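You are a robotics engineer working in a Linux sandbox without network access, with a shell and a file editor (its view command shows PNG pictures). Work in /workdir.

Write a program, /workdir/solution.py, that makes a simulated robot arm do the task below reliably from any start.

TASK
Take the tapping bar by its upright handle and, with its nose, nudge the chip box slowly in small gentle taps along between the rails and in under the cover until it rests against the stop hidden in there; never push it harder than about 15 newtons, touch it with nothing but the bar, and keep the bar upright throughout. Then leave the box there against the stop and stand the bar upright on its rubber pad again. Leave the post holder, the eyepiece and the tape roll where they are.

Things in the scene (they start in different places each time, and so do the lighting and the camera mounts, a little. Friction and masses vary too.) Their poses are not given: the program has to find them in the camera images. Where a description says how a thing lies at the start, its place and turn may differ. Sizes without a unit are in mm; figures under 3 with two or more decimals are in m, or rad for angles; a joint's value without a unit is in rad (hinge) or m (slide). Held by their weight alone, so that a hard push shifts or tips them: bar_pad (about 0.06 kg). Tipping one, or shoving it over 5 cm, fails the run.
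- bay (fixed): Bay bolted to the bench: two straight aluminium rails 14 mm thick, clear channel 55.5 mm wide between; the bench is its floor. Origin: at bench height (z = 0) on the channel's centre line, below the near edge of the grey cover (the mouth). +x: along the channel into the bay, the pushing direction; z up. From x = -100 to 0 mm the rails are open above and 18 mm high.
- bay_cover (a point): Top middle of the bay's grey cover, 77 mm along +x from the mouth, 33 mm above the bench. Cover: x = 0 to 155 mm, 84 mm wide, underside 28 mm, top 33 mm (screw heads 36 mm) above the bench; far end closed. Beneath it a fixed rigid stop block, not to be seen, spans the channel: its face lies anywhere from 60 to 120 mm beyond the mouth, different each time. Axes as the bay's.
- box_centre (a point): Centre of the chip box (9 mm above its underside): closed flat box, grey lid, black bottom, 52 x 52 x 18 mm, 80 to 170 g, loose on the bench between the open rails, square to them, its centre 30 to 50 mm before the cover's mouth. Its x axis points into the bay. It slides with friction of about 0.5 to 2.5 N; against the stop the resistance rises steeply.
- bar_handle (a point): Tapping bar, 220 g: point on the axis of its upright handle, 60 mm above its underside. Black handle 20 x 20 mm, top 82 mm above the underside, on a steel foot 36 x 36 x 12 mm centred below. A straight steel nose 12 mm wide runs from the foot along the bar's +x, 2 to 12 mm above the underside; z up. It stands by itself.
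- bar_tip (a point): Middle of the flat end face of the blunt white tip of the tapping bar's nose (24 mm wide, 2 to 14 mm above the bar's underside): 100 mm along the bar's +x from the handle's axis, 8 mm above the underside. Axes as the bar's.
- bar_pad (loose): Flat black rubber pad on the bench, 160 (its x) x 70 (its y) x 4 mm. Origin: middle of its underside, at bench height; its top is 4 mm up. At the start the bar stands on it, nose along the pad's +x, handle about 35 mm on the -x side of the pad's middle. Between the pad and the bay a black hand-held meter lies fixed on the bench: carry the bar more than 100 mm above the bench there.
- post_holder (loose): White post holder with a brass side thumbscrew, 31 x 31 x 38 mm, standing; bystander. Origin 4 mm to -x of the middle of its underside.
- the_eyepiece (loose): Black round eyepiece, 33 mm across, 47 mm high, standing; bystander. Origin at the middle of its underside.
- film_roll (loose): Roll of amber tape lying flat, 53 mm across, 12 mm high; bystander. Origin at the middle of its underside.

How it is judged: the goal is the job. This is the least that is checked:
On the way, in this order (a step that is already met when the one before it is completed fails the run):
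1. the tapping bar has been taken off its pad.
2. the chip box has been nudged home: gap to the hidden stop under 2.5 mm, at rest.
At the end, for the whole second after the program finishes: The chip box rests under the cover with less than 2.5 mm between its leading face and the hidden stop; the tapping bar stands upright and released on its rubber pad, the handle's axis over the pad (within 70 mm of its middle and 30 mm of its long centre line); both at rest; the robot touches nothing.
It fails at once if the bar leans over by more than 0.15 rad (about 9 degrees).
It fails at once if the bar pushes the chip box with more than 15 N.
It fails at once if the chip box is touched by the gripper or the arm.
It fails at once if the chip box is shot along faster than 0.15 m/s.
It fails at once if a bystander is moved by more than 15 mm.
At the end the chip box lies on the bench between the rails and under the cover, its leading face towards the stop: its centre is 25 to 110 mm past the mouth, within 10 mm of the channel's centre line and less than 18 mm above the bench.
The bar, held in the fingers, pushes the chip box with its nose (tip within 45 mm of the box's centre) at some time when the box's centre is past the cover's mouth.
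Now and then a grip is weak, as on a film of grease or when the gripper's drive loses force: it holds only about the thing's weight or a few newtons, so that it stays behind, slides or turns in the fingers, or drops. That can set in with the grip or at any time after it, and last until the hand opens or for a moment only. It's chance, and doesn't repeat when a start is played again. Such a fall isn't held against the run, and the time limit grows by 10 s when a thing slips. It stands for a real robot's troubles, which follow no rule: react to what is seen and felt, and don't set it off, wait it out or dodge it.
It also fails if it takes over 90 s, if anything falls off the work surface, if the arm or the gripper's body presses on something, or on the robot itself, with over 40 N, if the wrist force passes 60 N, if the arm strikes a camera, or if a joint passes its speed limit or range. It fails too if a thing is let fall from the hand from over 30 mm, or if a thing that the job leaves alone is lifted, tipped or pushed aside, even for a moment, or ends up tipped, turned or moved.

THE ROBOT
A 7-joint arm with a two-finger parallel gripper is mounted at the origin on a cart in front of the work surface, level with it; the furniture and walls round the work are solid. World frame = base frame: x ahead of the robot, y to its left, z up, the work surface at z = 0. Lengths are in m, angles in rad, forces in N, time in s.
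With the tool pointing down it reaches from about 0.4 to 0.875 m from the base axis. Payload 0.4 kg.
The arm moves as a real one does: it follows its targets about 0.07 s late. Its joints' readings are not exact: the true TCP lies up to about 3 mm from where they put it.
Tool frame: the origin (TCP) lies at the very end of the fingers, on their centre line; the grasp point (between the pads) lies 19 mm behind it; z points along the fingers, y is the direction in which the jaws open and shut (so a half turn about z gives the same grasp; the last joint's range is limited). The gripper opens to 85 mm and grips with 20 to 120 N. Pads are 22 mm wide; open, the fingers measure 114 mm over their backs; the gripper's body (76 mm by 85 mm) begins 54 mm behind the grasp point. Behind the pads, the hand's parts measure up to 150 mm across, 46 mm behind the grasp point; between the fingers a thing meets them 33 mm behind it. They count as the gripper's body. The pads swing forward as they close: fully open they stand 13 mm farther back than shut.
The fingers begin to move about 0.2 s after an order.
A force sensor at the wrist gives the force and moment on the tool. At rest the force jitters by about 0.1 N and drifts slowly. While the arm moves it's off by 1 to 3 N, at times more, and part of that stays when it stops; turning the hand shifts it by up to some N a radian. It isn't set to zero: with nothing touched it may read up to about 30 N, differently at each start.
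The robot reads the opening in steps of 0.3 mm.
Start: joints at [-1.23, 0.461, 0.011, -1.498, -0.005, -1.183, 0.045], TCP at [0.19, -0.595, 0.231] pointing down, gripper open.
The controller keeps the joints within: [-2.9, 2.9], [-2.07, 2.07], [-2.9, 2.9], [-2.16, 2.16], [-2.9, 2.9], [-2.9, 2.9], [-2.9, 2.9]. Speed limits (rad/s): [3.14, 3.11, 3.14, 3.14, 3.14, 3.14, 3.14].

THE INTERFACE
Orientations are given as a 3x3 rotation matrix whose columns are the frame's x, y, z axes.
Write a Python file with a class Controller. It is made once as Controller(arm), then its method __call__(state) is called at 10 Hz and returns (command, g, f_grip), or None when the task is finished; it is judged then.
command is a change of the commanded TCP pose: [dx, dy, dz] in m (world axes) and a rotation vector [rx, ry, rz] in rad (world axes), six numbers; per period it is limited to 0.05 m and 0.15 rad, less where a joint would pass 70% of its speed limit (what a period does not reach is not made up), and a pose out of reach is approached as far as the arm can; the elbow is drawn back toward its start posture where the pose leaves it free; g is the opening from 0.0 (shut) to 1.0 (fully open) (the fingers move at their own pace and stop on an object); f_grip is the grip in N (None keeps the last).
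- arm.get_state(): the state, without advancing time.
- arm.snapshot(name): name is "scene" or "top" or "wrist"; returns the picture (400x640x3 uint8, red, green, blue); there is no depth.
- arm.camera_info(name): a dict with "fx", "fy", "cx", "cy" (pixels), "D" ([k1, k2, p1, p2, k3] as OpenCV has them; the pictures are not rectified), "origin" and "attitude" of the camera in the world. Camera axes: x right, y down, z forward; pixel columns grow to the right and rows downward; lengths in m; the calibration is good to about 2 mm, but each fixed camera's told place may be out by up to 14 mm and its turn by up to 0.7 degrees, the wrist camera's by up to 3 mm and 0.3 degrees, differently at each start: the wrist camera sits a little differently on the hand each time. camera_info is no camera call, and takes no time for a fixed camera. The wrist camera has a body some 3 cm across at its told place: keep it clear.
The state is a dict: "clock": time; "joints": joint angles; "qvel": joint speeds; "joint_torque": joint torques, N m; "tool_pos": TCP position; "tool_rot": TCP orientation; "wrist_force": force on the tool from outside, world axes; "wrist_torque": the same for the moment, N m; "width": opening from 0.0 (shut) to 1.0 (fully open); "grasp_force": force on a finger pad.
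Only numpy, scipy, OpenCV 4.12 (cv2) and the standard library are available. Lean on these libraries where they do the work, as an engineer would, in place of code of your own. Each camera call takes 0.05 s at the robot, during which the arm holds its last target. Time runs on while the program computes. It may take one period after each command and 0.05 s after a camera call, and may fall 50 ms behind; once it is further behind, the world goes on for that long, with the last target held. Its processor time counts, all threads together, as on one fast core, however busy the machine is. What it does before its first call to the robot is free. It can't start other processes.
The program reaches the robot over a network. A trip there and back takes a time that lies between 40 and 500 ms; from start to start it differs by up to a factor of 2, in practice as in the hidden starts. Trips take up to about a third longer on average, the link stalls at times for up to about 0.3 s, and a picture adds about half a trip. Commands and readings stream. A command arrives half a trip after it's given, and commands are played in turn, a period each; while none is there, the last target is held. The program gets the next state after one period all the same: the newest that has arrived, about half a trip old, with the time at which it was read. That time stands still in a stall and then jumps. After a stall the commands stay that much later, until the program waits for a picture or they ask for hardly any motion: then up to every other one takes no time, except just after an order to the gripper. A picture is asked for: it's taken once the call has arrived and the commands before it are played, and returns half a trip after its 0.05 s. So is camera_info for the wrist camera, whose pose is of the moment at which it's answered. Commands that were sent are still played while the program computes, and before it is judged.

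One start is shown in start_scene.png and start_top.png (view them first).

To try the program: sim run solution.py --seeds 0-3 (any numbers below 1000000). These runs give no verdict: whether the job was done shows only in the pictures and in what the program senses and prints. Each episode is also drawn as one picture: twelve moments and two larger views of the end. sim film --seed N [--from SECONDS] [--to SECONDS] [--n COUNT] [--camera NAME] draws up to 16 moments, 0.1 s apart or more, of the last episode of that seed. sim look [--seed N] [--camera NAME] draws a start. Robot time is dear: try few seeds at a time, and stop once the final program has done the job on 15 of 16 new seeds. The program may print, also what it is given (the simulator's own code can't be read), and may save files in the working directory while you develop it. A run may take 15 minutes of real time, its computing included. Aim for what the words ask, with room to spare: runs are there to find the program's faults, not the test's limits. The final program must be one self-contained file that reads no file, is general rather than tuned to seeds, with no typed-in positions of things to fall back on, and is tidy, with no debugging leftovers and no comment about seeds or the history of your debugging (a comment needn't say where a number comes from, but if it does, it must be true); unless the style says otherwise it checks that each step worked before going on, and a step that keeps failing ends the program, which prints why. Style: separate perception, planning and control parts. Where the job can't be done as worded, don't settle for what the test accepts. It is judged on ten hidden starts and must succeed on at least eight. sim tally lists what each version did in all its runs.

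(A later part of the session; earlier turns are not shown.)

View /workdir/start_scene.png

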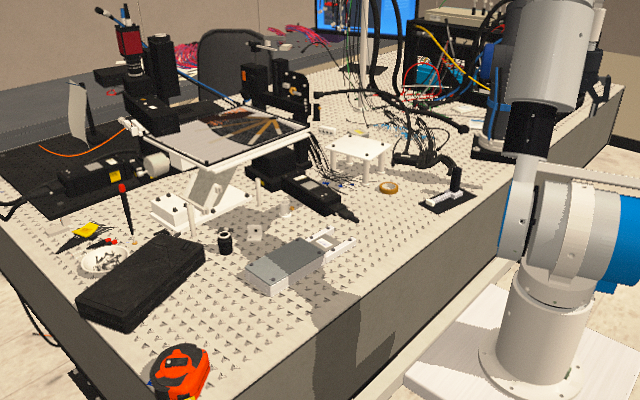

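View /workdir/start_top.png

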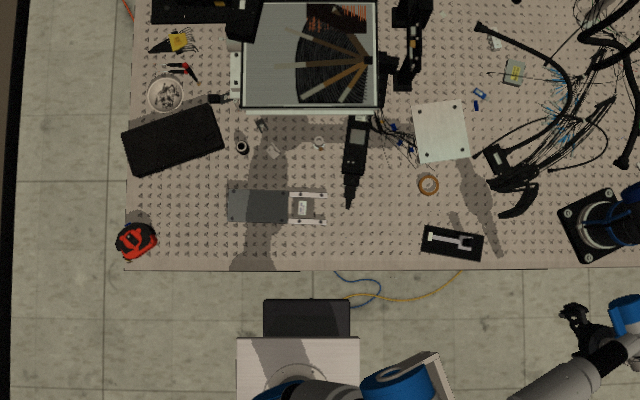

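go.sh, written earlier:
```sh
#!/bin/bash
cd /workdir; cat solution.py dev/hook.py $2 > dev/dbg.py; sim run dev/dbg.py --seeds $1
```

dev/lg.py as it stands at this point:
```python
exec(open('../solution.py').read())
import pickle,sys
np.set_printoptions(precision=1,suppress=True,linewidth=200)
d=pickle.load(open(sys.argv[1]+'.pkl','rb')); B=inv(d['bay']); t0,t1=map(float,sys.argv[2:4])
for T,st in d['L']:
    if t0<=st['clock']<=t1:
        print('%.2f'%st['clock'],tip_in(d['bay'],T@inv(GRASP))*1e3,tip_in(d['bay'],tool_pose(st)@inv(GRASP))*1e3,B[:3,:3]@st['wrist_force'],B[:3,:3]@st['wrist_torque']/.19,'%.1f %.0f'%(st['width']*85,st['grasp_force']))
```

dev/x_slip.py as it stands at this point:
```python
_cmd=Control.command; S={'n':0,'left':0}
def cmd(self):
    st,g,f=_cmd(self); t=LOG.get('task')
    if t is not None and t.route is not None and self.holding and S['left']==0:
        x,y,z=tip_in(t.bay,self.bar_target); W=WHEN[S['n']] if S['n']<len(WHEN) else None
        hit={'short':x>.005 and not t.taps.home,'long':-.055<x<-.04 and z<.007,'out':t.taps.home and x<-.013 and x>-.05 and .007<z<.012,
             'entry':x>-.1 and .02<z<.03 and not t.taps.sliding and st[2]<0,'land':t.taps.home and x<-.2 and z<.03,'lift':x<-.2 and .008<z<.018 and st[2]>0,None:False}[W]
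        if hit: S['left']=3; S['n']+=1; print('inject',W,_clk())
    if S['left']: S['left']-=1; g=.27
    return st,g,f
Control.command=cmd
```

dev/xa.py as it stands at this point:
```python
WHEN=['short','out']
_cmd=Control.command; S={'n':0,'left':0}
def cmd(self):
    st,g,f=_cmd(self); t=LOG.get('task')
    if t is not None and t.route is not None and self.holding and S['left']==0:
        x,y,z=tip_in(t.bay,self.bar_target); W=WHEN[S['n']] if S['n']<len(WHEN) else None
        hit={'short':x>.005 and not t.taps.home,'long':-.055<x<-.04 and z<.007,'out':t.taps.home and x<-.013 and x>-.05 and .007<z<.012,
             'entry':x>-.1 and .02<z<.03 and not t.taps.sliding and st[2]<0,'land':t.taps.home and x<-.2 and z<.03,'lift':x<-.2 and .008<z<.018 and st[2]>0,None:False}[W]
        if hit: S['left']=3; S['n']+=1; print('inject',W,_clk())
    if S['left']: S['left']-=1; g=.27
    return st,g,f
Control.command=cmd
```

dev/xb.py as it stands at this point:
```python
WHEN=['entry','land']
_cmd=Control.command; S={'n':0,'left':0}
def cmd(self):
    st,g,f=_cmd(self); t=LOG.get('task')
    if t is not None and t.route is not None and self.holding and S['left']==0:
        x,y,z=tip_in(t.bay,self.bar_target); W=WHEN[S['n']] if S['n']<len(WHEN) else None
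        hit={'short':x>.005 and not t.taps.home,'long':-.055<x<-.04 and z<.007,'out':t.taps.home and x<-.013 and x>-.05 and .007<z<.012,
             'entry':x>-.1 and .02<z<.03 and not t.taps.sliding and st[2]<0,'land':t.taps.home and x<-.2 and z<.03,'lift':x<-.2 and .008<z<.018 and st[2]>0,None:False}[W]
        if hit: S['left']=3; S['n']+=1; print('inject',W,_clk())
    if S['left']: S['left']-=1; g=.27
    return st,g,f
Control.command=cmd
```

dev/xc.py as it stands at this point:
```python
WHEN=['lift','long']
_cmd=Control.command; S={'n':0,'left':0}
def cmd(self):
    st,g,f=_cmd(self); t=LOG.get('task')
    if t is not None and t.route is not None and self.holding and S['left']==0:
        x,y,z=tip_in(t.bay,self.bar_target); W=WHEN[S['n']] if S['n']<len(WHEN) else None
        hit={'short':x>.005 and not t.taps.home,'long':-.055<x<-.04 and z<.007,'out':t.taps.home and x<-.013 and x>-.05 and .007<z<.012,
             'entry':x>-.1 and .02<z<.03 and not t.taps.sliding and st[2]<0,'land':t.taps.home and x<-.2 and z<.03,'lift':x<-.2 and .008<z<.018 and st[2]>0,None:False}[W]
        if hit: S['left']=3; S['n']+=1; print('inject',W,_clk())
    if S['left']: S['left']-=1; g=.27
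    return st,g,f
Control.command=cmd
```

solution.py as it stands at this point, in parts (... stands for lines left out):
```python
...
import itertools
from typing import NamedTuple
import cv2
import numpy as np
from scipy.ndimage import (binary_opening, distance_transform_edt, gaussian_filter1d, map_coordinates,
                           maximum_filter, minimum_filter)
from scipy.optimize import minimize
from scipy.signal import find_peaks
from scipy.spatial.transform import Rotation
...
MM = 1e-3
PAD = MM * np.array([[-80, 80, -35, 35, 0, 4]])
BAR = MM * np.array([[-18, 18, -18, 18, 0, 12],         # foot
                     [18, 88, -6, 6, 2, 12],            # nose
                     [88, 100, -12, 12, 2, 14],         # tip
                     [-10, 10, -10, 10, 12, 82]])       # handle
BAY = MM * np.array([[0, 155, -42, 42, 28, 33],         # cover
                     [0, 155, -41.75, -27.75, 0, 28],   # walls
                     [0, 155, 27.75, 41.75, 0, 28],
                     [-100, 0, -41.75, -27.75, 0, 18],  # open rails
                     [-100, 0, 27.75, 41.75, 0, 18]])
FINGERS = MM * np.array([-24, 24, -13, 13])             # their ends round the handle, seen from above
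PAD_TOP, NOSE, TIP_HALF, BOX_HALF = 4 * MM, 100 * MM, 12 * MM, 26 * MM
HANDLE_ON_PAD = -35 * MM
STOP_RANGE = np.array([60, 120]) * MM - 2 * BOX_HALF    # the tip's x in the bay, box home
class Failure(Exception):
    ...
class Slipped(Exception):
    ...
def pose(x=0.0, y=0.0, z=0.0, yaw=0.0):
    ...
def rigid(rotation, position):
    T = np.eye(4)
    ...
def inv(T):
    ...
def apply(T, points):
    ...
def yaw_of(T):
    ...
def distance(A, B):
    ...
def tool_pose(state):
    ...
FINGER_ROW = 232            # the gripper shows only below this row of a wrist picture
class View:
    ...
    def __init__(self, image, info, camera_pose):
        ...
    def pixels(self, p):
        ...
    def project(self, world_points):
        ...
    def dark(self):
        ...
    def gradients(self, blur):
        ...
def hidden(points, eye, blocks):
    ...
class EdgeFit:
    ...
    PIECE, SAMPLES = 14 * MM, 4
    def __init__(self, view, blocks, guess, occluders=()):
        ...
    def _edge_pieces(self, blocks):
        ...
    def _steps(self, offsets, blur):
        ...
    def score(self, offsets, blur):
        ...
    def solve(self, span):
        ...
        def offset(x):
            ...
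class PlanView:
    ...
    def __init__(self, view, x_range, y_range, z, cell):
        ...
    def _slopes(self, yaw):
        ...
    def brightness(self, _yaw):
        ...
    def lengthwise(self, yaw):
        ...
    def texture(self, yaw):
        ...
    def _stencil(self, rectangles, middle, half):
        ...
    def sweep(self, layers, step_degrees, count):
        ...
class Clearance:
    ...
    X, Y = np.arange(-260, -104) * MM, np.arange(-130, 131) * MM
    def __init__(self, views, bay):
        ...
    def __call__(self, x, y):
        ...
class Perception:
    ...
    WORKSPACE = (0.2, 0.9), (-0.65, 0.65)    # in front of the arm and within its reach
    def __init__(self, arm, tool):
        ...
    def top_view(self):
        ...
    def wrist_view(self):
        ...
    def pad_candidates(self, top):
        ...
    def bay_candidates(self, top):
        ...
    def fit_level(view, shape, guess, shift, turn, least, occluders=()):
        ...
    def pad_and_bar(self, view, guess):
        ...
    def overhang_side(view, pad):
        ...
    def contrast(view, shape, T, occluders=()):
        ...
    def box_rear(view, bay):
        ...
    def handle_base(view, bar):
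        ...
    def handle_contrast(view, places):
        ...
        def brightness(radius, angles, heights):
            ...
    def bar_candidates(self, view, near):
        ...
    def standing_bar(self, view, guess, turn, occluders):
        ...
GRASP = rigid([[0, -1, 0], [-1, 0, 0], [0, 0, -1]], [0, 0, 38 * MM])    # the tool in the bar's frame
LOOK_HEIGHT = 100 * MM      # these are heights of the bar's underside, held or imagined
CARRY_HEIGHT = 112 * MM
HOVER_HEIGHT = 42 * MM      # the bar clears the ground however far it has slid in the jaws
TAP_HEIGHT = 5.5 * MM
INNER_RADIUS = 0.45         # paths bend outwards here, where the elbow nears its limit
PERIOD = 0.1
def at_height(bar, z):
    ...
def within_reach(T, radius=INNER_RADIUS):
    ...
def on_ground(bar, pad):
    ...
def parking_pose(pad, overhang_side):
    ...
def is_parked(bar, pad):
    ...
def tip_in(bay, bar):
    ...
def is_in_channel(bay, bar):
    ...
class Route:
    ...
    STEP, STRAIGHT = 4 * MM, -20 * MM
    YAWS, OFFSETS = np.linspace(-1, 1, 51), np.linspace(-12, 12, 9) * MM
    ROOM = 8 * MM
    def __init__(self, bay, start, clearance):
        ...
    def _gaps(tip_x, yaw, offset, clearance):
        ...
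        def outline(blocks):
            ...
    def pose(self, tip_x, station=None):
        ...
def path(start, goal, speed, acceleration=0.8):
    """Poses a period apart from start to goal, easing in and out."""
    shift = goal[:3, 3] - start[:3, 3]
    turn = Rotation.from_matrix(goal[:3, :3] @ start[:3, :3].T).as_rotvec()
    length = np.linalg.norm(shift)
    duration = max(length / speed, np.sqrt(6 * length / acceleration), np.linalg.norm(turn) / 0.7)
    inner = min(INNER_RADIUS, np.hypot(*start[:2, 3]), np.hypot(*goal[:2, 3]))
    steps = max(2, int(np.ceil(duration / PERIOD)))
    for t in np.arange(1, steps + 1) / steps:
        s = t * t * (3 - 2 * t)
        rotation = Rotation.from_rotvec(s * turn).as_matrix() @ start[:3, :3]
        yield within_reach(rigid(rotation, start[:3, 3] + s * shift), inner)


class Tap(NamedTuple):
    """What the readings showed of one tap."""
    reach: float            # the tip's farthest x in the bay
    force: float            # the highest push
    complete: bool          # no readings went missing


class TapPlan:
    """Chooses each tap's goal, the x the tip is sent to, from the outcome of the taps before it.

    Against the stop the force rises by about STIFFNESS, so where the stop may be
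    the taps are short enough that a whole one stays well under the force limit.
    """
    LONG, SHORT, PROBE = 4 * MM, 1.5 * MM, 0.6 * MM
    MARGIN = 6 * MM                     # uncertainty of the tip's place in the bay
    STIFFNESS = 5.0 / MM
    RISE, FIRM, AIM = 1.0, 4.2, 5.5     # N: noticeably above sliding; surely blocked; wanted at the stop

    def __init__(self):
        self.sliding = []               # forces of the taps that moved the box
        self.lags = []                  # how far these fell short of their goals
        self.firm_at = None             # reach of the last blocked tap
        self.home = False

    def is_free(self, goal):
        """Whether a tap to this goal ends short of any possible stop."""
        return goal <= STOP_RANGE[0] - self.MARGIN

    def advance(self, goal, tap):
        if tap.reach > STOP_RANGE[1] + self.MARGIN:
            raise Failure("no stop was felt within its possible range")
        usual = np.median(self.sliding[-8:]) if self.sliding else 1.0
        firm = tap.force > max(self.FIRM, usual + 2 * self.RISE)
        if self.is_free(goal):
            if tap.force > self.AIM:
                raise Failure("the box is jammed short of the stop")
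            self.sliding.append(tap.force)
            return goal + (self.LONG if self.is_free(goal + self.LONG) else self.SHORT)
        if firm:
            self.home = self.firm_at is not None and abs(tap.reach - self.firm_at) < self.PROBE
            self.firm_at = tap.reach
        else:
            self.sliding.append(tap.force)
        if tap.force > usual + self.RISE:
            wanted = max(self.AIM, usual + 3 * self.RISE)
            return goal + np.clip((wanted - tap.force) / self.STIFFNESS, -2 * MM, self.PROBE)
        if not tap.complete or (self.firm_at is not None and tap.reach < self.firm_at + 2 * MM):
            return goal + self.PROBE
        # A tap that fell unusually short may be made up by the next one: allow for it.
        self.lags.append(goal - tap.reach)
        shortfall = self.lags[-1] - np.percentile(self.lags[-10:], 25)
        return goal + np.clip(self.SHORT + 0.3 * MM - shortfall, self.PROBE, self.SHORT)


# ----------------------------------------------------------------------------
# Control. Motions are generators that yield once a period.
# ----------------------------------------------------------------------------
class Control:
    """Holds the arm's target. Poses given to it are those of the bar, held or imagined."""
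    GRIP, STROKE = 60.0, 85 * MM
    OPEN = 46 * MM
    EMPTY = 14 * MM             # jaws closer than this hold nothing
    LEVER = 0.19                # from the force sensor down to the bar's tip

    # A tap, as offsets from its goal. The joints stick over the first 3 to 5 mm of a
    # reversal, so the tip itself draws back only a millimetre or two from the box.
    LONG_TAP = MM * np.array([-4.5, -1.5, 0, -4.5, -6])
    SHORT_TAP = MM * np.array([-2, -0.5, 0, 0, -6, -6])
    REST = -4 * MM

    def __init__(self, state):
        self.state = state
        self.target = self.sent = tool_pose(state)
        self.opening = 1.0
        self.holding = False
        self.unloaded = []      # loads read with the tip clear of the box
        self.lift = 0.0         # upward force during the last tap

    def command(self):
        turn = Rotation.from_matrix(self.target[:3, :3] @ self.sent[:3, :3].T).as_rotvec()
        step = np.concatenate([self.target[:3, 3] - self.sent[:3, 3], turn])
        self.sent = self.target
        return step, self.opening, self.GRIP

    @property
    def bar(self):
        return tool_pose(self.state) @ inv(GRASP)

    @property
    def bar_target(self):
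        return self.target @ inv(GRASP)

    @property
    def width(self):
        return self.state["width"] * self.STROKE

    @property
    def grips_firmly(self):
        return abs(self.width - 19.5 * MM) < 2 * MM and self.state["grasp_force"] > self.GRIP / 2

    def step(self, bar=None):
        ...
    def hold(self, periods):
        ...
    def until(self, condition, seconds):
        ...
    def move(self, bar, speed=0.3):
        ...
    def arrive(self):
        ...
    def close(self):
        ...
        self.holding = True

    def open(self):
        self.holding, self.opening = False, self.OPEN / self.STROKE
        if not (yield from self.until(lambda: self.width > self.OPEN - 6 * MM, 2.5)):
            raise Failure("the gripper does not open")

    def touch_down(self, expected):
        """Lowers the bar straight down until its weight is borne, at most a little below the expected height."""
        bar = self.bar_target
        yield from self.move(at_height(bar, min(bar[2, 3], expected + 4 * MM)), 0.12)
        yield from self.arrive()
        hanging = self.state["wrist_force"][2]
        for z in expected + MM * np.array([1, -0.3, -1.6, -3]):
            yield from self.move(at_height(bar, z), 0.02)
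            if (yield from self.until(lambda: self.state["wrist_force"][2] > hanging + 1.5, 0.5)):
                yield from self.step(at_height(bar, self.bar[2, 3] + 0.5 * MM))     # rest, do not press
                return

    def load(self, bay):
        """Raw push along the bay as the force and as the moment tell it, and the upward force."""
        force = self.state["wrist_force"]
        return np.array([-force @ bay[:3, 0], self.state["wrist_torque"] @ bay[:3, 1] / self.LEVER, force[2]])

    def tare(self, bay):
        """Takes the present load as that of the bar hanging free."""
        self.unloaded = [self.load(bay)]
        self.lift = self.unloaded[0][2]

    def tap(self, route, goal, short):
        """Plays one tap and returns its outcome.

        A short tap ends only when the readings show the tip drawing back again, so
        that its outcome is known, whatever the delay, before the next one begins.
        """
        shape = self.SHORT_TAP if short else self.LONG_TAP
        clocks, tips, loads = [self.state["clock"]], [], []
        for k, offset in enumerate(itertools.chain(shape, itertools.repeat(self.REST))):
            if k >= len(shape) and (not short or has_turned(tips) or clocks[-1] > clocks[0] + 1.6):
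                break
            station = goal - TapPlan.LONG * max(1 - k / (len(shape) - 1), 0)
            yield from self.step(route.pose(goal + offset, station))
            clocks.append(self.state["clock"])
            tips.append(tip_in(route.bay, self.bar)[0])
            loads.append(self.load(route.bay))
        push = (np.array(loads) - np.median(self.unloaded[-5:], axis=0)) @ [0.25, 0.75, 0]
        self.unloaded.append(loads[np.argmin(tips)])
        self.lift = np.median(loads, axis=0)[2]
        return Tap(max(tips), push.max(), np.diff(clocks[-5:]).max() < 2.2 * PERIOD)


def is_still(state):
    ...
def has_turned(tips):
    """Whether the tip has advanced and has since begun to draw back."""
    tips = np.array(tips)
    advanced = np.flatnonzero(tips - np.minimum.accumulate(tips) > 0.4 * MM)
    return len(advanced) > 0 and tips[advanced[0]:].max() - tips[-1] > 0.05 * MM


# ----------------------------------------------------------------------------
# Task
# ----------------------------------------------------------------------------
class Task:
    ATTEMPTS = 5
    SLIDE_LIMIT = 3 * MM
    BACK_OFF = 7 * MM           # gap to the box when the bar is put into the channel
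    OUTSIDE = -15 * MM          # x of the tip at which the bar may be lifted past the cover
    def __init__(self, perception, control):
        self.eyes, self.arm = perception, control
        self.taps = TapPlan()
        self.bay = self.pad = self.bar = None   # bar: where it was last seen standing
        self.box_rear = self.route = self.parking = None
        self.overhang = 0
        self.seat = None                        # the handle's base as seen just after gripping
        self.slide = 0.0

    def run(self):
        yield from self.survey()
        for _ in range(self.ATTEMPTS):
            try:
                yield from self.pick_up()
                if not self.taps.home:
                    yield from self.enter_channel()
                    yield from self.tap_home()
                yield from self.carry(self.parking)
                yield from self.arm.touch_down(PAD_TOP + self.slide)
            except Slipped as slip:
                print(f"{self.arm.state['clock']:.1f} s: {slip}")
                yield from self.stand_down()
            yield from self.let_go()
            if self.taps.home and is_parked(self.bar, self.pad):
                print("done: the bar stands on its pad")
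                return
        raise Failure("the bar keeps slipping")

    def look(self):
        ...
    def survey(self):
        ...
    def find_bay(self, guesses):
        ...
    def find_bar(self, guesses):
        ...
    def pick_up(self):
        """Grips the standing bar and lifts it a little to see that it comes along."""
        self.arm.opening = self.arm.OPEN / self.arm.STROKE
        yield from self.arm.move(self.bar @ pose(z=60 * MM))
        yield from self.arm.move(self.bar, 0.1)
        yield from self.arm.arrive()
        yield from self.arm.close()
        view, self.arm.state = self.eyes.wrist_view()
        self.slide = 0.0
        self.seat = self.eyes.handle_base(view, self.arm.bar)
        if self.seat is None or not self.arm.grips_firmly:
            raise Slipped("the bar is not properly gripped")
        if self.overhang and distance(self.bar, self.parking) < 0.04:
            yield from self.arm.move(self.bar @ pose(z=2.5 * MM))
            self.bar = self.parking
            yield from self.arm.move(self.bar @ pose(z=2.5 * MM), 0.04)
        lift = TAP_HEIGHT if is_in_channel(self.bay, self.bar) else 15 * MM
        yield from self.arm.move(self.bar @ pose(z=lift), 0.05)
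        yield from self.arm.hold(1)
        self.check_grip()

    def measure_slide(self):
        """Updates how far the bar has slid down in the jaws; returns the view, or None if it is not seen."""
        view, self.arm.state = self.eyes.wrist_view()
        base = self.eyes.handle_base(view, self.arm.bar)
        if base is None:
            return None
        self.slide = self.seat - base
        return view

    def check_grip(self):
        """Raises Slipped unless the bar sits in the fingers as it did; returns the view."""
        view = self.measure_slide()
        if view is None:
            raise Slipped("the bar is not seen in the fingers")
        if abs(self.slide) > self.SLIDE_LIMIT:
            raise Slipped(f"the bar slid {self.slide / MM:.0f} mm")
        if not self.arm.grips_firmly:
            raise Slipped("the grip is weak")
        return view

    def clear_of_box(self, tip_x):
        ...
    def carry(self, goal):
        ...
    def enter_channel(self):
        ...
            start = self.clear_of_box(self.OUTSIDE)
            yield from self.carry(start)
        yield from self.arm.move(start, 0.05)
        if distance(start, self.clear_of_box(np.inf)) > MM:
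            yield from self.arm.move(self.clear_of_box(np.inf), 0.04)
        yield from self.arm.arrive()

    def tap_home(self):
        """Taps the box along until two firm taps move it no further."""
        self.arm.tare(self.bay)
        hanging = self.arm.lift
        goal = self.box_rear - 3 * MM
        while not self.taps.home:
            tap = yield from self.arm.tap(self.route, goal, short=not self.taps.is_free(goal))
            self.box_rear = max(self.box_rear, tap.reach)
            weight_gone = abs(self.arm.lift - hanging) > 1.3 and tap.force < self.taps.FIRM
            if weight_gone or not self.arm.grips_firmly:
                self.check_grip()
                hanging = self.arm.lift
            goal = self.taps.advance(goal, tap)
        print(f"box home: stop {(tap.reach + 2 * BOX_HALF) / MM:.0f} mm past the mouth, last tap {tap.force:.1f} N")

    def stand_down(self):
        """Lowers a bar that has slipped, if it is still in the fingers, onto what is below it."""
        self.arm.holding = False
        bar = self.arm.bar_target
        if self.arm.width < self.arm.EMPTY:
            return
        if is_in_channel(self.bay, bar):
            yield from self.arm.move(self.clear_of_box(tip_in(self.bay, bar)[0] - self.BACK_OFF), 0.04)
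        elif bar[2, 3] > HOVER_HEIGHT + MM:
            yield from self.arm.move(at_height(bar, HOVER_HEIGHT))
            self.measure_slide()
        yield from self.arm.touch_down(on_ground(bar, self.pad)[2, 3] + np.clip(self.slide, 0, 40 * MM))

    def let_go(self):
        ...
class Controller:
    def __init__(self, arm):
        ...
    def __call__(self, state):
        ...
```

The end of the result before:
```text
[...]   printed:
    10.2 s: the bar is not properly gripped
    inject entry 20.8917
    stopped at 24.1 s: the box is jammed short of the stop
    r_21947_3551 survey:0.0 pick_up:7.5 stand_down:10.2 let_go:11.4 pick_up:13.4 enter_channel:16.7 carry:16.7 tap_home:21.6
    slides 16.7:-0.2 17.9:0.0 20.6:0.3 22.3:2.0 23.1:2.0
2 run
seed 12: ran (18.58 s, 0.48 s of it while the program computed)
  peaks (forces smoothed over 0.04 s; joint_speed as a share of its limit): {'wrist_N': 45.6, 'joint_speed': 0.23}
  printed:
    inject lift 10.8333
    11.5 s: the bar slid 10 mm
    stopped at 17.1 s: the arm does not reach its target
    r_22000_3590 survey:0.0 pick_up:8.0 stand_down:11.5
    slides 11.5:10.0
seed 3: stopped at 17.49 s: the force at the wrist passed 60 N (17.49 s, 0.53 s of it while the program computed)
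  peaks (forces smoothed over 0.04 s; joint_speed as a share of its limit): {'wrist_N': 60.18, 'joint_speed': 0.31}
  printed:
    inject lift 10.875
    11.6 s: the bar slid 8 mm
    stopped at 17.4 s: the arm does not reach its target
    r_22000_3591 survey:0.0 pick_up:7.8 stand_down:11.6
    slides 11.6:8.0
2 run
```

```bash
cd /workdir/dev; python3 lg.py r_22000_3590 10.5 13.2|cut -c1-120; echo; python3 lg.py r_21947_3551 20.5 24.2|cut -c1-120; echo; python3 lg.py r_21969_3550 48.8 50.8 | cut -c1-120; cat > t10.py <<'E'
exec(open('../solution.py').read())
import pickle
o=[]
for f,ks in (('r_22000_3590',(-2,-1)),('r_21947_3551',(-3,-1))):
    d=pickle.load(open(f+'.pkl','rb'))
    o.append(np.hstack([cv2.resize(d['V'][k][0][130:300,70:370],None,fx=3,fy=3) for k in ks]))
cv2.imwrite('o.png',np.vstack(o)[...,::-1])
E
python3 t10.py
```

View /workdir/dev/o.png

```text
10.83 [-359.5   71.5   11.5] [-359.7   71.9    3.8] [ 4.5 -3.4 -1.3] [-0.2  3.  -0.2] 19.2 61
10.92 [-359.5   71.5   16.7] [-359.6   71.9    3.8] [ 4.1 -3.  -1.4] [-0.2  3.2 -0.2] 19.2 61
11.03 [-359.5   71.5   19. ] [-358.8   72.6    5.3] [ 5.5 -2.8 -3.7] [ 0.6  1.8 -0.2] 19.2 60
11.12 [-359.5   71.5   19. ] [-358.1   73.2    9.1] [ 5.3 -2.6 -3.7] [ 0.7  1.6 -0.1] 19.2 60
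11.23 [-359.5   71.5   18.5] [-358.8   72.1   15.8] [ 5.9 -2.5 -1.1] [ 0.6  1.6 -0.1] 22.6 0
11.61 [-359.5   71.5   18. ] [-359.6   71.    20.9] [ 7.1 -2.1  0.6] [ 1.1  0.7 -0.2] 18.9 59
11.71 [-359.5   71.5   18. ] [-359.6   71.    20.9] [ 7.1 -2.3  0.4] [ 1.1  0.6 -0.1] 18.9 59
11.81 [-359.5   71.5   18. ] [-359.6   71.    20.9] [ 7.5 -2.   1. ] [ 1.3 -0.  -0.1] 18.9 59
11.91 [-359.5   71.5   18. ] [-359.7   70.9   20.9] [ 8.8 -1.2  2.1] [ 2.3 -1.5 -0.2] 18.9 59
12.01 [-359.5   71.5   18. ] [-359.7   70.9   20.9] [ 9.7 -1.   3.2] [ 2.5 -2.9 -0.1] 18.9 59
12.11 [-359.5   71.5   18. ] [-359.8   70.9   20.9] [10.8 -0.7  4. ] [ 2.8 -4.1 -0.2] 18.9 59
12.20 [-359.5   71.5   18. ] [-359.8   70.9   20.9] [10.9 -0.9  3.8] [ 2.8 -4.1 -0.1] 18.9 59
12.31 [-359.5   71.5   18. ] [-359.8   70.9   20.9] [10.8 -0.8  3.7] [ 2.8 -4.1 -0.2] 18.9 59
12.38 [-359.5   71.5   18. ] [-359.8   70.9   20.9] [10.9 -0.7  3.8] [ 2.8 -4.1 -0.2] 18.9 59
12.50 [-359.5   71.5   18. ] [-359.8   70.9   20.9] [10.8 -0.7  3.8] [ 2.8 -4.1 -0.2] 18.9 59
12.60 [-359.5   71.5   18. ] [-359.8   71.    20.9] [10.7 -0.7  2.8] [ 2.7 -3.9 -0.2] 18.9 59
12.71 [-359.5   71.5   18. ] [-360.5   70.5   20.7] [ 7.1 -1.9 -2.3] [ 1.3  0.8 -0.2] 18.9 59
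12.80 [-359.5   71.5   18. ] [-360.8   70.3   20.5] [ 9.6 -2.2  6.5] [ 1.  -2.5 -0.1] 18.9 59
12.88 [-359.5   71.5   18. ] [-360.8   70.4   20.5] [ 9.9 -2.3  6.6] [ 1.  -2.5 -0.2] 18.9 59
12.98 [-359.5   71.5   18. ] [-360.8   70.4   20.5] [ 9.8 -2.5  6.7] [ 1.  -2.5 -0.2] 18.9 59
13.11 [-359.5   71.5   18. ] [-360.8   70.4   20.5] [ 9.7 -2.5  6.4] [ 1.  -2.5 -0.2] 18.9 59

20.69 [-70.    3.   36.3] [-70.3   3.3  42. ] [ 2.  -3.3 -3.3] [ 0.2  0.3 -0.3] 19.2 59
20.78 [-70.    3.   30.5] [-70.3   3.2  42. ] [ 2.2 -2.8 -3.4] [ 0.3  0.3 -0.3] 19.2 59
20.89 [-70.    3.   23.8] [-70.7   2.   41.8] [ 2.  -3.7 -2.9] [ 0.1  0.3 -0.3] 19.2 59
20.99 [-70.   3.  17.] [-70.9   1.6  38.2] [ 3.  -3.4 -3.9] [ 0.2  0.3 -0.3] 19.2 59
21.09 [-70.    3.   11.2] [-70.6   2.3  31.8] [ 2.7 -3.5 -3.4] [ 0.3  0.3 -0.4] 19.2 59
21.18 [-70.    3.    7.1] [-70.5   2.6  25.9] [ 2.2 -2.6 -3.6] [ 0.2  0.3 -0.3] 19.2 59
21.28 [-70.    3.    5.5] [-70.5   2.7  18.3] [ 2.2 -2.5 -2. ] [ 0.2  0.2 -0.3] 22.9 0
21.39 [-70.    3.    5.5] [-70.5   2.6  11.9] [ 2.1 -3.1 -1.6] [ 0.1  0.2 -0.4] 22.9 0
21.48 [-70.    3.    5.5] [-70.5   2.9   8.2] [ 2.2 -2.8 -1.4] [ 0.1  0.2 -0.3] 22.9 0
21.58 [-70.5   3.    5.5] [-70.7   2.9   6.3] [ 3.3 -2.5 17.1] [ 0.2 -2.2 -0.2] 19.2 59
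21.69 [-67.5   3.    5.5] [-70.7   2.9   6.3] [ 2.7 -3.3 11.4] [-0.  -1.4 -0.2] 19.2 59
21.77 [-66.    3.    5.5] [-70.7   2.9   6.4] [ 2.4 -4.   8.7] [-0.3 -1.  -0.3] 19.2 58
21.90 [-70.5   3.    5.5] [-70.6   2.9   6.4] [ 1.1 -3.8  6.1] [-0.2  0.9 -0.4] 19.2 58
21.99 [-72.    2.9   5.5] [-69.3   2.8   6.4] [ 1.1 -3.6  2. ] [ 0.4  1.2 -0.3] 19.2 58
22.09 [-66.5   2.9   5.5] [-67.7   2.4   6.4] [ 1.2 -3.1  4.6] [ 0.5  1.  -0.3] 19.2 58
22.44 [-63.5   2.1   5.5] [-68.2   3.    6.5] [ 4.7 -3.1  9.9] [ 0.4 -3.5 -0.4] 19.2 59
22.54 [-62.    1.3   5.5] [-68.2   3.    6.5] [ 5.  -3.5  9.7] [ 0.2 -4.  -0.4] 19.2 59
22.62 [-66.5   0.5   5.5] [-67.6   2.5   6.5] [ 0.6 -3.2  2.2] [ 0.5  1.2 -0.3] 19.2 58
22.75 [-68.    0.    5.5] [-64.4   1.6   6.4] [ 1.  -3.2  3.1] [ 0.7  1.2 -0.3] 19.2 58
22.84 [-62.5   0.    5.5] [-63.1   1.2   6.4] [ 1.2 -3.   3.3] [ 0.7  1.1 -0.3] 19.2 58
23.20 [-59.5  -0.    5.5] [-64.4   0.9   6.5] [ 4.2 -1.4 12.5] [ 1.6 -3.  -0.3] 19.2 60
23.31 [-58.    0.    5.5] [-64.3   0.8   6.5] [ 3.4 -1.4 11.6] [ 1.5 -2.4 -0. ] 19.2 59
23.41 [-62.5   0.    5.5] [-63.2  -0.2   6.4] [ 0.1 -2.6  4.5] [ 0.7  1.5 -0.3] 19.2 58
23.49 [-64.   -0.    5.5] [-61.6  -0.7   6.3] [-0.4 -2.1  9. ] [ 1.   2.5 -0.3] 19.2 59
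23.60 [-58.5  -0.    5.5] [-60.3  -1.    6.3] [-0.4 -3.1  9.3] [ 1.   2.4 -0.3] 19.2 59
23.70 [-55.5  -0.    5.5] [-60.3  -0.8   6.4] [ 3.4 -4.6 10.1] [-0.9 -2.5 -0.5] 19.2 59
23.82 [-54.   -0.    5.5] [-60.8  -0.5   6.5] [ 3.6 -3.8 10.8] [-0.1 -2.3 -0.5] 19.2 59
23.88 [-58.5  -0.    5.5] [-60.6  -0.7   6.5] [-1.2 -2.8  9.6] [ 0.7  2.7 -0.3] 19.2 59
24.01 [-60.   -0.5   5.5] [-58.   -1.3   6.3] [-1.2 -2.1 12.4] [ 1.2  3.3 -0.3] 19.2 59
24.12 [-60.   -0.5   5.5] [-56.8  -1.5   6.3] [-0.4 -2.8 13. ] [ 1.   2.5 -0.4] 19.2 60

49.00 [-382.   -12.6   33.1] [-382.   -12.2   41.3] [ 0.2 -3.   1.1] [-0.3  0.4  0.3] 19.2 59
49.11 [-382.   -12.6   24.9] [-382.4  -12.9   40.8] [ 0.1 -2.9  1.6] [-0.3  0.5  0.3] 19.2 59
49.21 [-382.   -12.6   16.6] [-382.4  -13.7   37.6] [-0.  -3.   1.3] [-0.4  0.4  0.3] 19.2 59
49.30 [-382.   -12.6   10.3] [-382.1  -13.3   31.7] [-0.2 -3.3  0.7] [-0.3  0.4  0.4] 19.2 59
49.40 [-382.   -12.6    7.7] [-382.1  -13.    23.1] [-0.5 -3.4  1. ] [-0.3  0.4  0.3] 19.2 59
49.51 [-382.   -12.6    7.7] [-382.   -12.6   14.2] [ 0.2 -3.   2.3] [-0.5  0.5  0.3] 22.9 0
49.61 [-382.   -12.6    7.7] [-382.   -12.2    8.7] [ 0.3 -2.8  2.6] [-0.3  0.4  0.3] 22.9 0
49.68 [-382.   -12.6    6.2] [-382.1  -12.2    7.2] [ 0.1 -2.6  2.8] [-0.4  0.4  0.3] 22.9 0
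49.81 [-382.   -12.6    4.7] [-381.9  -12.3    7.1] [ 1.6 -2.5  9.7] [ 0.3 -0.7  0.4] 19.2 59
49.91 [-382.   -12.6    7.4] [-381.9  -12.4    7.1] [ 2.6 -0.8 18.8] [ 2.1 -1.4  0.4] 19.2 60
50.01 [-382.   -12.6    7.4] [-381.9  -12.5    7.1] [ 5.7  1.9 34.3] [ 4.9 -4.5  0.5] 19.2 62
50.10 [-382.   -12.6    7.4] [-381.9  -12.5    7.1] [ 8.5  2.8 42.4] [ 5.5 -7.6  0.6] 19.2 63
50.21 [-382.   -12.6    7.4] [-381.9  -12.4    7.1] [ 5.5  1.5 28.5] [ 4.2 -4.6  0.5] 19.2 61
50.29 [-382.   -12.6    7.4] [-381.9  -12.4    7.1] [ 6.   1.4 31.5] [ 4.  -4.9  0.5] 19.2 62
50.41 [-382.   -12.6    7.4] [-381.5  -12.4    6.1] [-0.  -3.3  3.7] [-0.5  0.4  0.3] 32.4 0
50.51 [-382.   -12.6   10.6] [-381.5  -11.9    5.8] [ 0.1 -3.   3.1] [-0.4  0.3  0.4] 45.6 0
50.61 [-382.   -12.6   19.1] [-381.6  -11.6    5.6] [ 0.3 -3.2  2.9] [-0.4  0.3  0.3] 45.9 0
50.71 [-382.   -12.6   31.4] [-381.8  -11.5    5.7] [ 0.1 -3.3  2.7] [-0.4  0.3  0.3] 45.9 0
```

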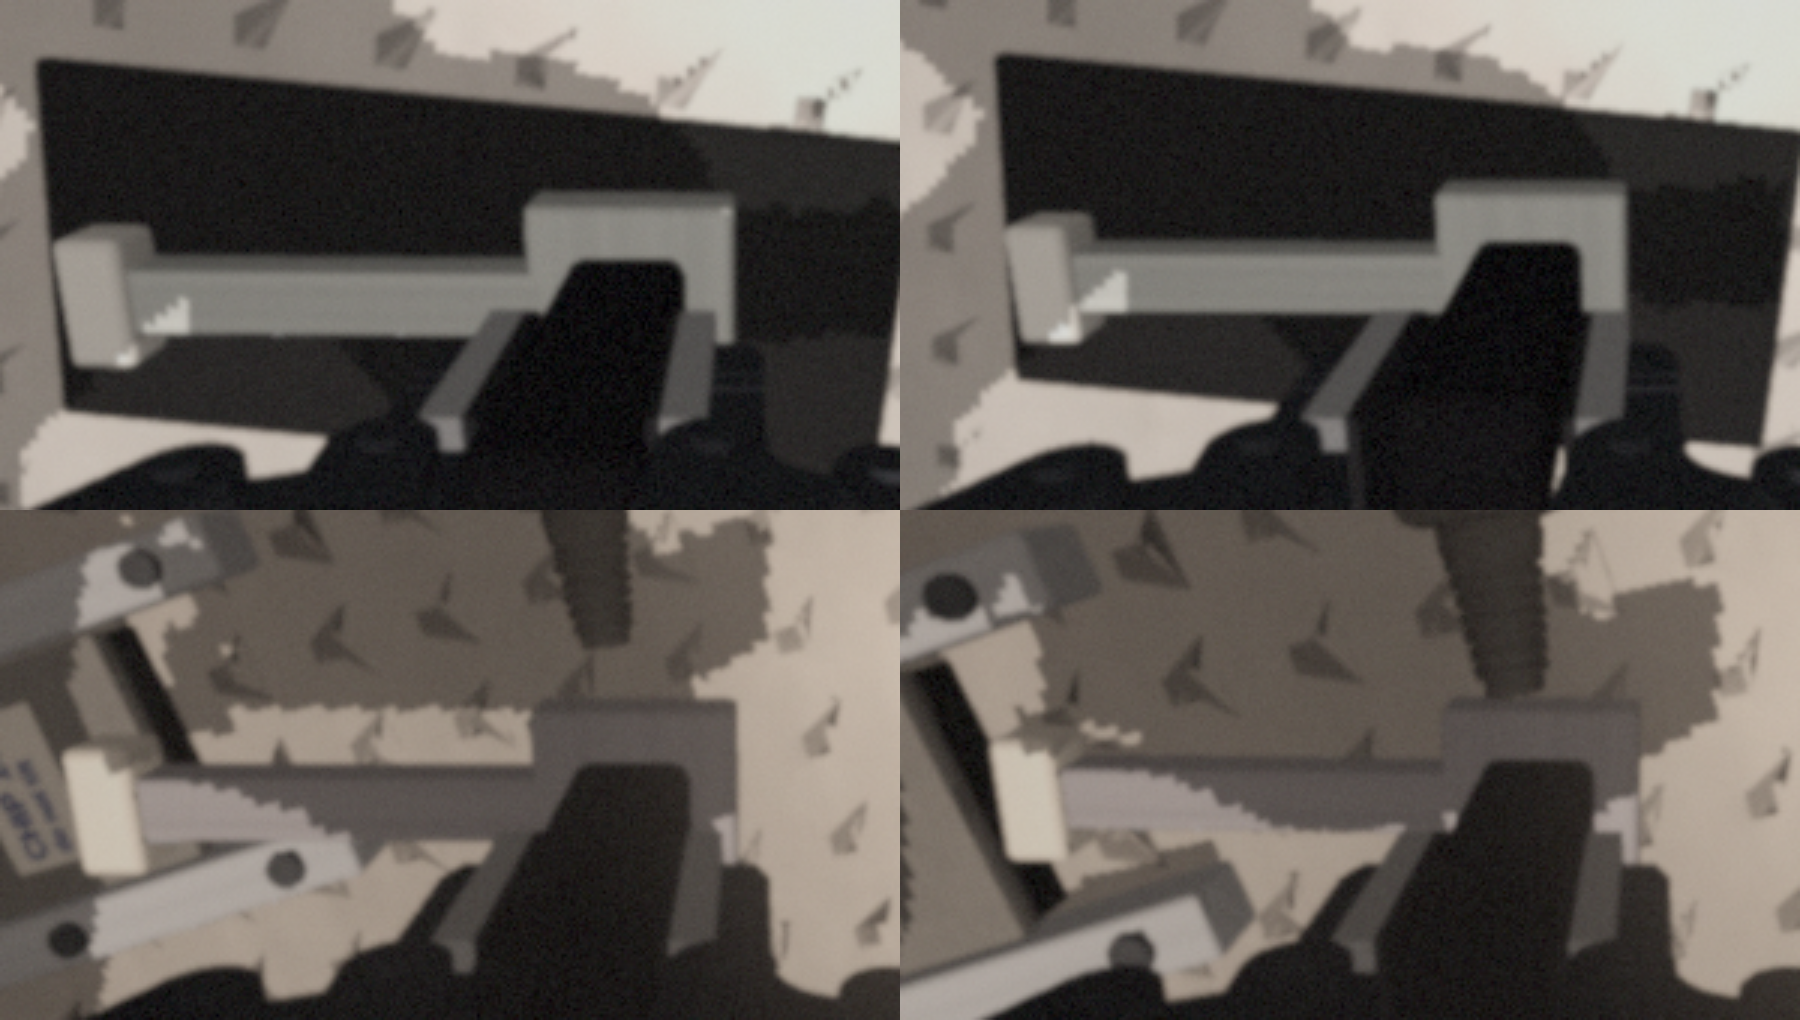

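```bash
cd /workdir/dev; python3 - <<'E'
s=open('../solution.py').read()
def sub(a,b,new):
    global s
    i=s.index(a); j=s.index(b,i); s=s[:i]+new+s[j:]
sub("    def touch_down(","    def load(",'''    def touch_down(self, highest, lowest):
        """Lowers the bar straight down, feeling for the ground in small steps between two heights."""
        bar, before = self.bar_target, self.upward
        z = min(bar[2, 3], highest + 3 * MM)
        yield from self.move(at_height(bar, z), 0.12)
        yield from self.until(lambda: self.bar[2, 3] < z + 2 * MM and is_still(self.state), 0.9)
        borne = min(self.upward + 1.5, before + 4.0)
        while self.upward < borne and z > lowest:
            z -= 1.5 * MM
            yield from self.step(at_height(bar, z))
            yield from self.until(lambda: self.upward >= borne, 0.5)
        yield from self.step(at_height(bar, self.bar[2, 3] + 1.2 * MM))     # rest on it, do not press

''')
s=s.replace('''    @property
    def grips_firmly''','''    @property
    def upward(self):
        return self.state["wrist_force"][2]

    @property
    def grips_firmly''')
sub("    def load(self","    def tap(self",'''    def load(self, bay):
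        """Raw push along the bay as the force and as the moment tell it, and the upward force."""
        return np.array([-self.state["wrist_force"] @ bay[:3, 0],
                         self.state["wrist_torque"] @ bay[:3, 1] / self.LEVER, self.upward])

    def tare(self, bay):
        """Takes the present load as that with the tip clear of the box."""
        self.unloaded = [self.load(bay)]

''')
s=s.replace("        self.lift = 0.0         # upward force during the last tap\n","")
s=s.replace('''        self.lift = np.median(loads, axis=0)[2]
        return Tap(max(tips), push.max(), np.diff''','''        upward = np.percentile(loads, 25, axis=0)[2]
        return Tap(max(tips), push.max(), upward, np.diff''')
s=s.replace("    complete: bool ","    upward: float           # raw upward force on the tool\n    complete: bool ")
sub("    def tap_home(","    def stand_down",'''    def tap_home(self):
        """Taps the box along until two firm taps move it no further."""
        self.arm.tare(self.bay)
        self.taps.restart()
        goal = self.box_rear - 3 * MM
        while not self.taps.blocked:
            tap = yield from self.arm.tap(self.route, goal, short=not self.taps.is_free(goal))
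            self.box_rear = max(self.box_rear, tap.reach)
            if tap.upward > self.hanging + 4:
                raise Slipped("the bar drags on the bench")
            if tap.upward > self.hanging + 1.3 or not self.arm.grips_firmly:
                self.check_grip()
                self.hanging = tap.upward
            goal = self.taps.advance(goal, tap)
        self.check_grip()
        self.home = True
        print(f"box home: stop {(tap.reach + 2 * BOX_HALF) / MM:.0f} mm past the mouth, last tap {tap.force:.1f} N")

''')
s=s.replace('''            raise Slipped("the grip is weak")
        return view
''','''            raise Slipped("the grip is weak")
        self.hanging = self.arm.upward
''')
sub("    def measure_slide(","        if abs(self.slide) >",'''    def measure_slide(self):
        """Updates how far the bar has slid down in the jaws; returns whether it was seen."""
        view, self.arm.state = self.eyes.wrist_view()
        base = self.eyes.handle_base(view, self.arm.bar)
        if base is not None:
            self.slide = self.seat - base
        return base is not None

    def check_grip(self):
        """Raises Slipped unless the bar sits in the fingers as it did."""
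        if not self.measure_slide():
            raise Slipped("the bar is not seen in the fingers")
''')
s=s.replace("self.taps.home","self.home").replace("            self.home = self.firm_at is","            self.blocked = self.firm_at is")
s=s.replace('''        self.firm_at = None             # reach of the last blocked tap
        self.home = False
''','''        self.restart()

    def restart(self):
        self.firm_at = None             # reach of the last firm tap
        self.blocked = False            # two firm taps reached equally far
''')
s=s.replace("        self.slide = 0.0\n\n    def run","        self.slide = 0.0\n        self.hanging = 0.0                      # upward force read with the bar hanging free\n        self.home = False\n\n    def run")
s=s.replace("SLIDE_LIMIT = 3 * MM","SLIDE_LIMIT = 2 * MM")
s=s.replace("touch_down(PAD_TOP + self.slide)","touch_down(PAD_TOP + abs(self.slide), PAD_TOP - 3 * MM)")
s=s.replace("        yield from self.arm.touch_down(on_ground(bar, self.pad)[2, 3] + np.clip(self.slide, 0, 40 * MM))","""        # A sideways shift of the bar is partly seen as slide, so the measure is only a rough one.
        ground, slide = on_ground(bar, self.pad)[2, 3], abs(self.slide)
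        yield from self.arm.touch_down(ground + slide + min(1.5 * slide, 8 * MM), ground + slide - 4 * MM)""")
open('../solution.py','w').write(s)
x=open('x_slip.py').read().replace('t.taps.home','t.home'); open('x_slip.py','w').write(x)
E
(echo "WHEN=['short','out']"; cat x_slip.py) > xa.py; (echo "WHEN=['entry','land']"; cat x_slip.py) > xb.py;  (echo "WHEN=['lift','long']"; cat x_slip.py) > xc.py
(./go.sh 11,12 dev/xa.py; ./go.sh 14 dev/xb.py; ./go.sh 12,3 dev/xc.py) | grep -v drawn
```

```text
seed 11: stopped at 48.69 s: the force at the wrist passed 60 N (48.69 s, 0.5 s of it while the program computed)
  peaks (forces smoothed over 0.04 s; joint_speed as a share of its limit): {'wrist_N': 62.14, 'joint_speed': 0.23}
  printed:
    inject short 25.6583
    26.5 s: the bar slid 6 mm
    box home: stop 65 mm past the mouth, last tap 7.6 N
    inject out 43.6917
seed 12: ran (74.58 s, 0.57 s of it while the program computed)
  peaks (forces smoothed over 0.04 s; joint_speed as a share of its limit): {'wrist_N': 17.79, 'joint_speed': 0.34}
  printed:
    inject short 27.3667
    28.3 s: the bar slid 7 mm
    34.0 s: the bar is not properly gripped
    box home: stop 68 mm past the mouth, last tap 5.1 N
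    inject out 55.8667
    56.7 s: the bar slid 5 mm
    done: the bar stands on its pad
    r_22125_3700 survey:0.0 pick_up:8.1 enter_channel:11.6 carry:11.6 tap_home:16.4 stand_down:28.3 let_go:29.1 pick_up:31.3 stand_down:34.0 let_go:38.5 pick_up:40.6 enter_channel:43.9 tap_home:44.8 carry:55.4 stand_down:56.7 let_go:58.0 pick_up:60.0 carry:63.3 let_go:70.9
    slides 11.6:0.0 12.8:0.0 15.4:0.0 28.3:7.0 43.9:0.0 55.4:-0.3 56.7:5.3 63.3:0.3 64.3:0.3 65.4:0.3 68.2:0.0
    taps 16 period 1.90 maxstride 1.89 slideF 0.3 (13.4 12.0 0.3N) (14.7 13.3 0.3N) (16.0 14.9 0.1N) (17.5 16.0 4.6N) (17.7 16.0 5.1N)
2 run
seed 14: ran (65.95 s, 0.53 s of it while the program computed)
  peaks (forces smoothed over 0.04 s; joint_speed as a share of its limit): {'wrist_N': 28.17, 'joint_speed': 0.24}
  printed:
    inject entry 14.7
    15.9 s: the bar drags on the bench
    box home: stop 98 mm past the mouth, last tap 6.1 N
    inject land 61.8167
    done: the bar stands on its pad
    r_22179_3745 survey:0.0 pick_up:7.3 enter_channel:10.7 carry:10.7 tap_home:15.4 stand_down:15.9 let_go:17.3 pick_up:19.4 enter_channel:22.6 tap_home:22.9 carry:56.1 let_go:62.6
    slides 10.7:0.0 11.8:0.3 14.4:0.3 22.6:-0.3 56.1:0.0 57.8:0.0 58.9:0.2 61.6:0.0
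    taps 33 period 0.73 maxstride 1.98 slideF 0.5 (44.8 43.7 0.3N) (46.3 45.3 0.9N) (47.8 46.0 3.6N) (48.1 46.1 6.2N) (48.0 46.1 6.1N)
1 run
seed 12: ran (62.85 s, 0.59 s of it while the program computed)
  peaks (forces smoothed over 0.04 s; joint_speed as a share of its limit): {'wrist_N': 16.38, 'joint_speed': 0.35}
  printed:
    inject lift 10.6083
    11.3 s: the bar slid 13 mm
    inject long 24.6417
    25.3 s: the bar slid -14 mm
    box home: stop 67 mm past the mouth, last tap 5.9 N
    done: the bar stands on its pad
    r_22229_3766 survey:0.0 pick_up:7.8 stand_down:11.3 let_go:11.9 pick_up:13.9 enter_channel:17.2 carry:17.2 tap_home:22.0 stand_down:25.3 let_go:26.7 pick_up:28.7 enter_channel:32.3 tap_home:33.3 carry:51.8 let_go:59.4
    slides 11.3:13.3 17.2:0.0 18.4:0.0 21.0:0.3 25.3:-13.5 32.3:0.0 51.8:0.0 53.1:0.0 54.3:0.0 57.1:0.0
    taps 13 period 0.78 maxstride 2.49 slideF 0.4 (13.3 12.2 0.4N) (14.8 13.9 0.3N) (16.3 15.2 0.9N) (17.8 15.4 5.6N) (17.8 15.4 5.9N)
seed 3: ran (58.33 s, 0.52 s of it while the program computed)
  peaks (forces smoothed over 0.04 s; joint_speed as a share of its limit): {'wrist_N': 14.95, 'joint_speed': 0.35}
  printed:
    inject lift 10.8917
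    11.6 s: the bar slid 10 mm
    inject long 23.9333
    25.0 s: the bar slid -4 mm
    box home: stop 64 mm past the mouth, last tap 7.0 N
    done: the bar stands on its pad
    r_22227_3767 survey:0.0 pick_up:7.8 stand_down:11.6 let_go:12.5 pick_up:14.3 enter_channel:18.1 carry:18.1 tap_home:22.7 stand_down:25.0 let_go:25.6 pick_up:27.5 enter_channel:30.5 tap_home:31.4 carry:47.5 let_go:55.1
    slides 11.6:10.5 18.1:0.0 19.2:0.3 21.7:0.3 25.0:-4.0 30.5:0.0 47.5:0.0 48.7:0.0 49.8:-0.3 52.6:0.0
    taps 11 period 0.76 maxstride 1.68 slideF 0.2 (11.6 10.1 0.3N) (13.1 11.5 0.3N) (14.6 12.2 3.9N) (15.0 12.3 7.1N) (14.6 12.3 7.0N)
2 run
```

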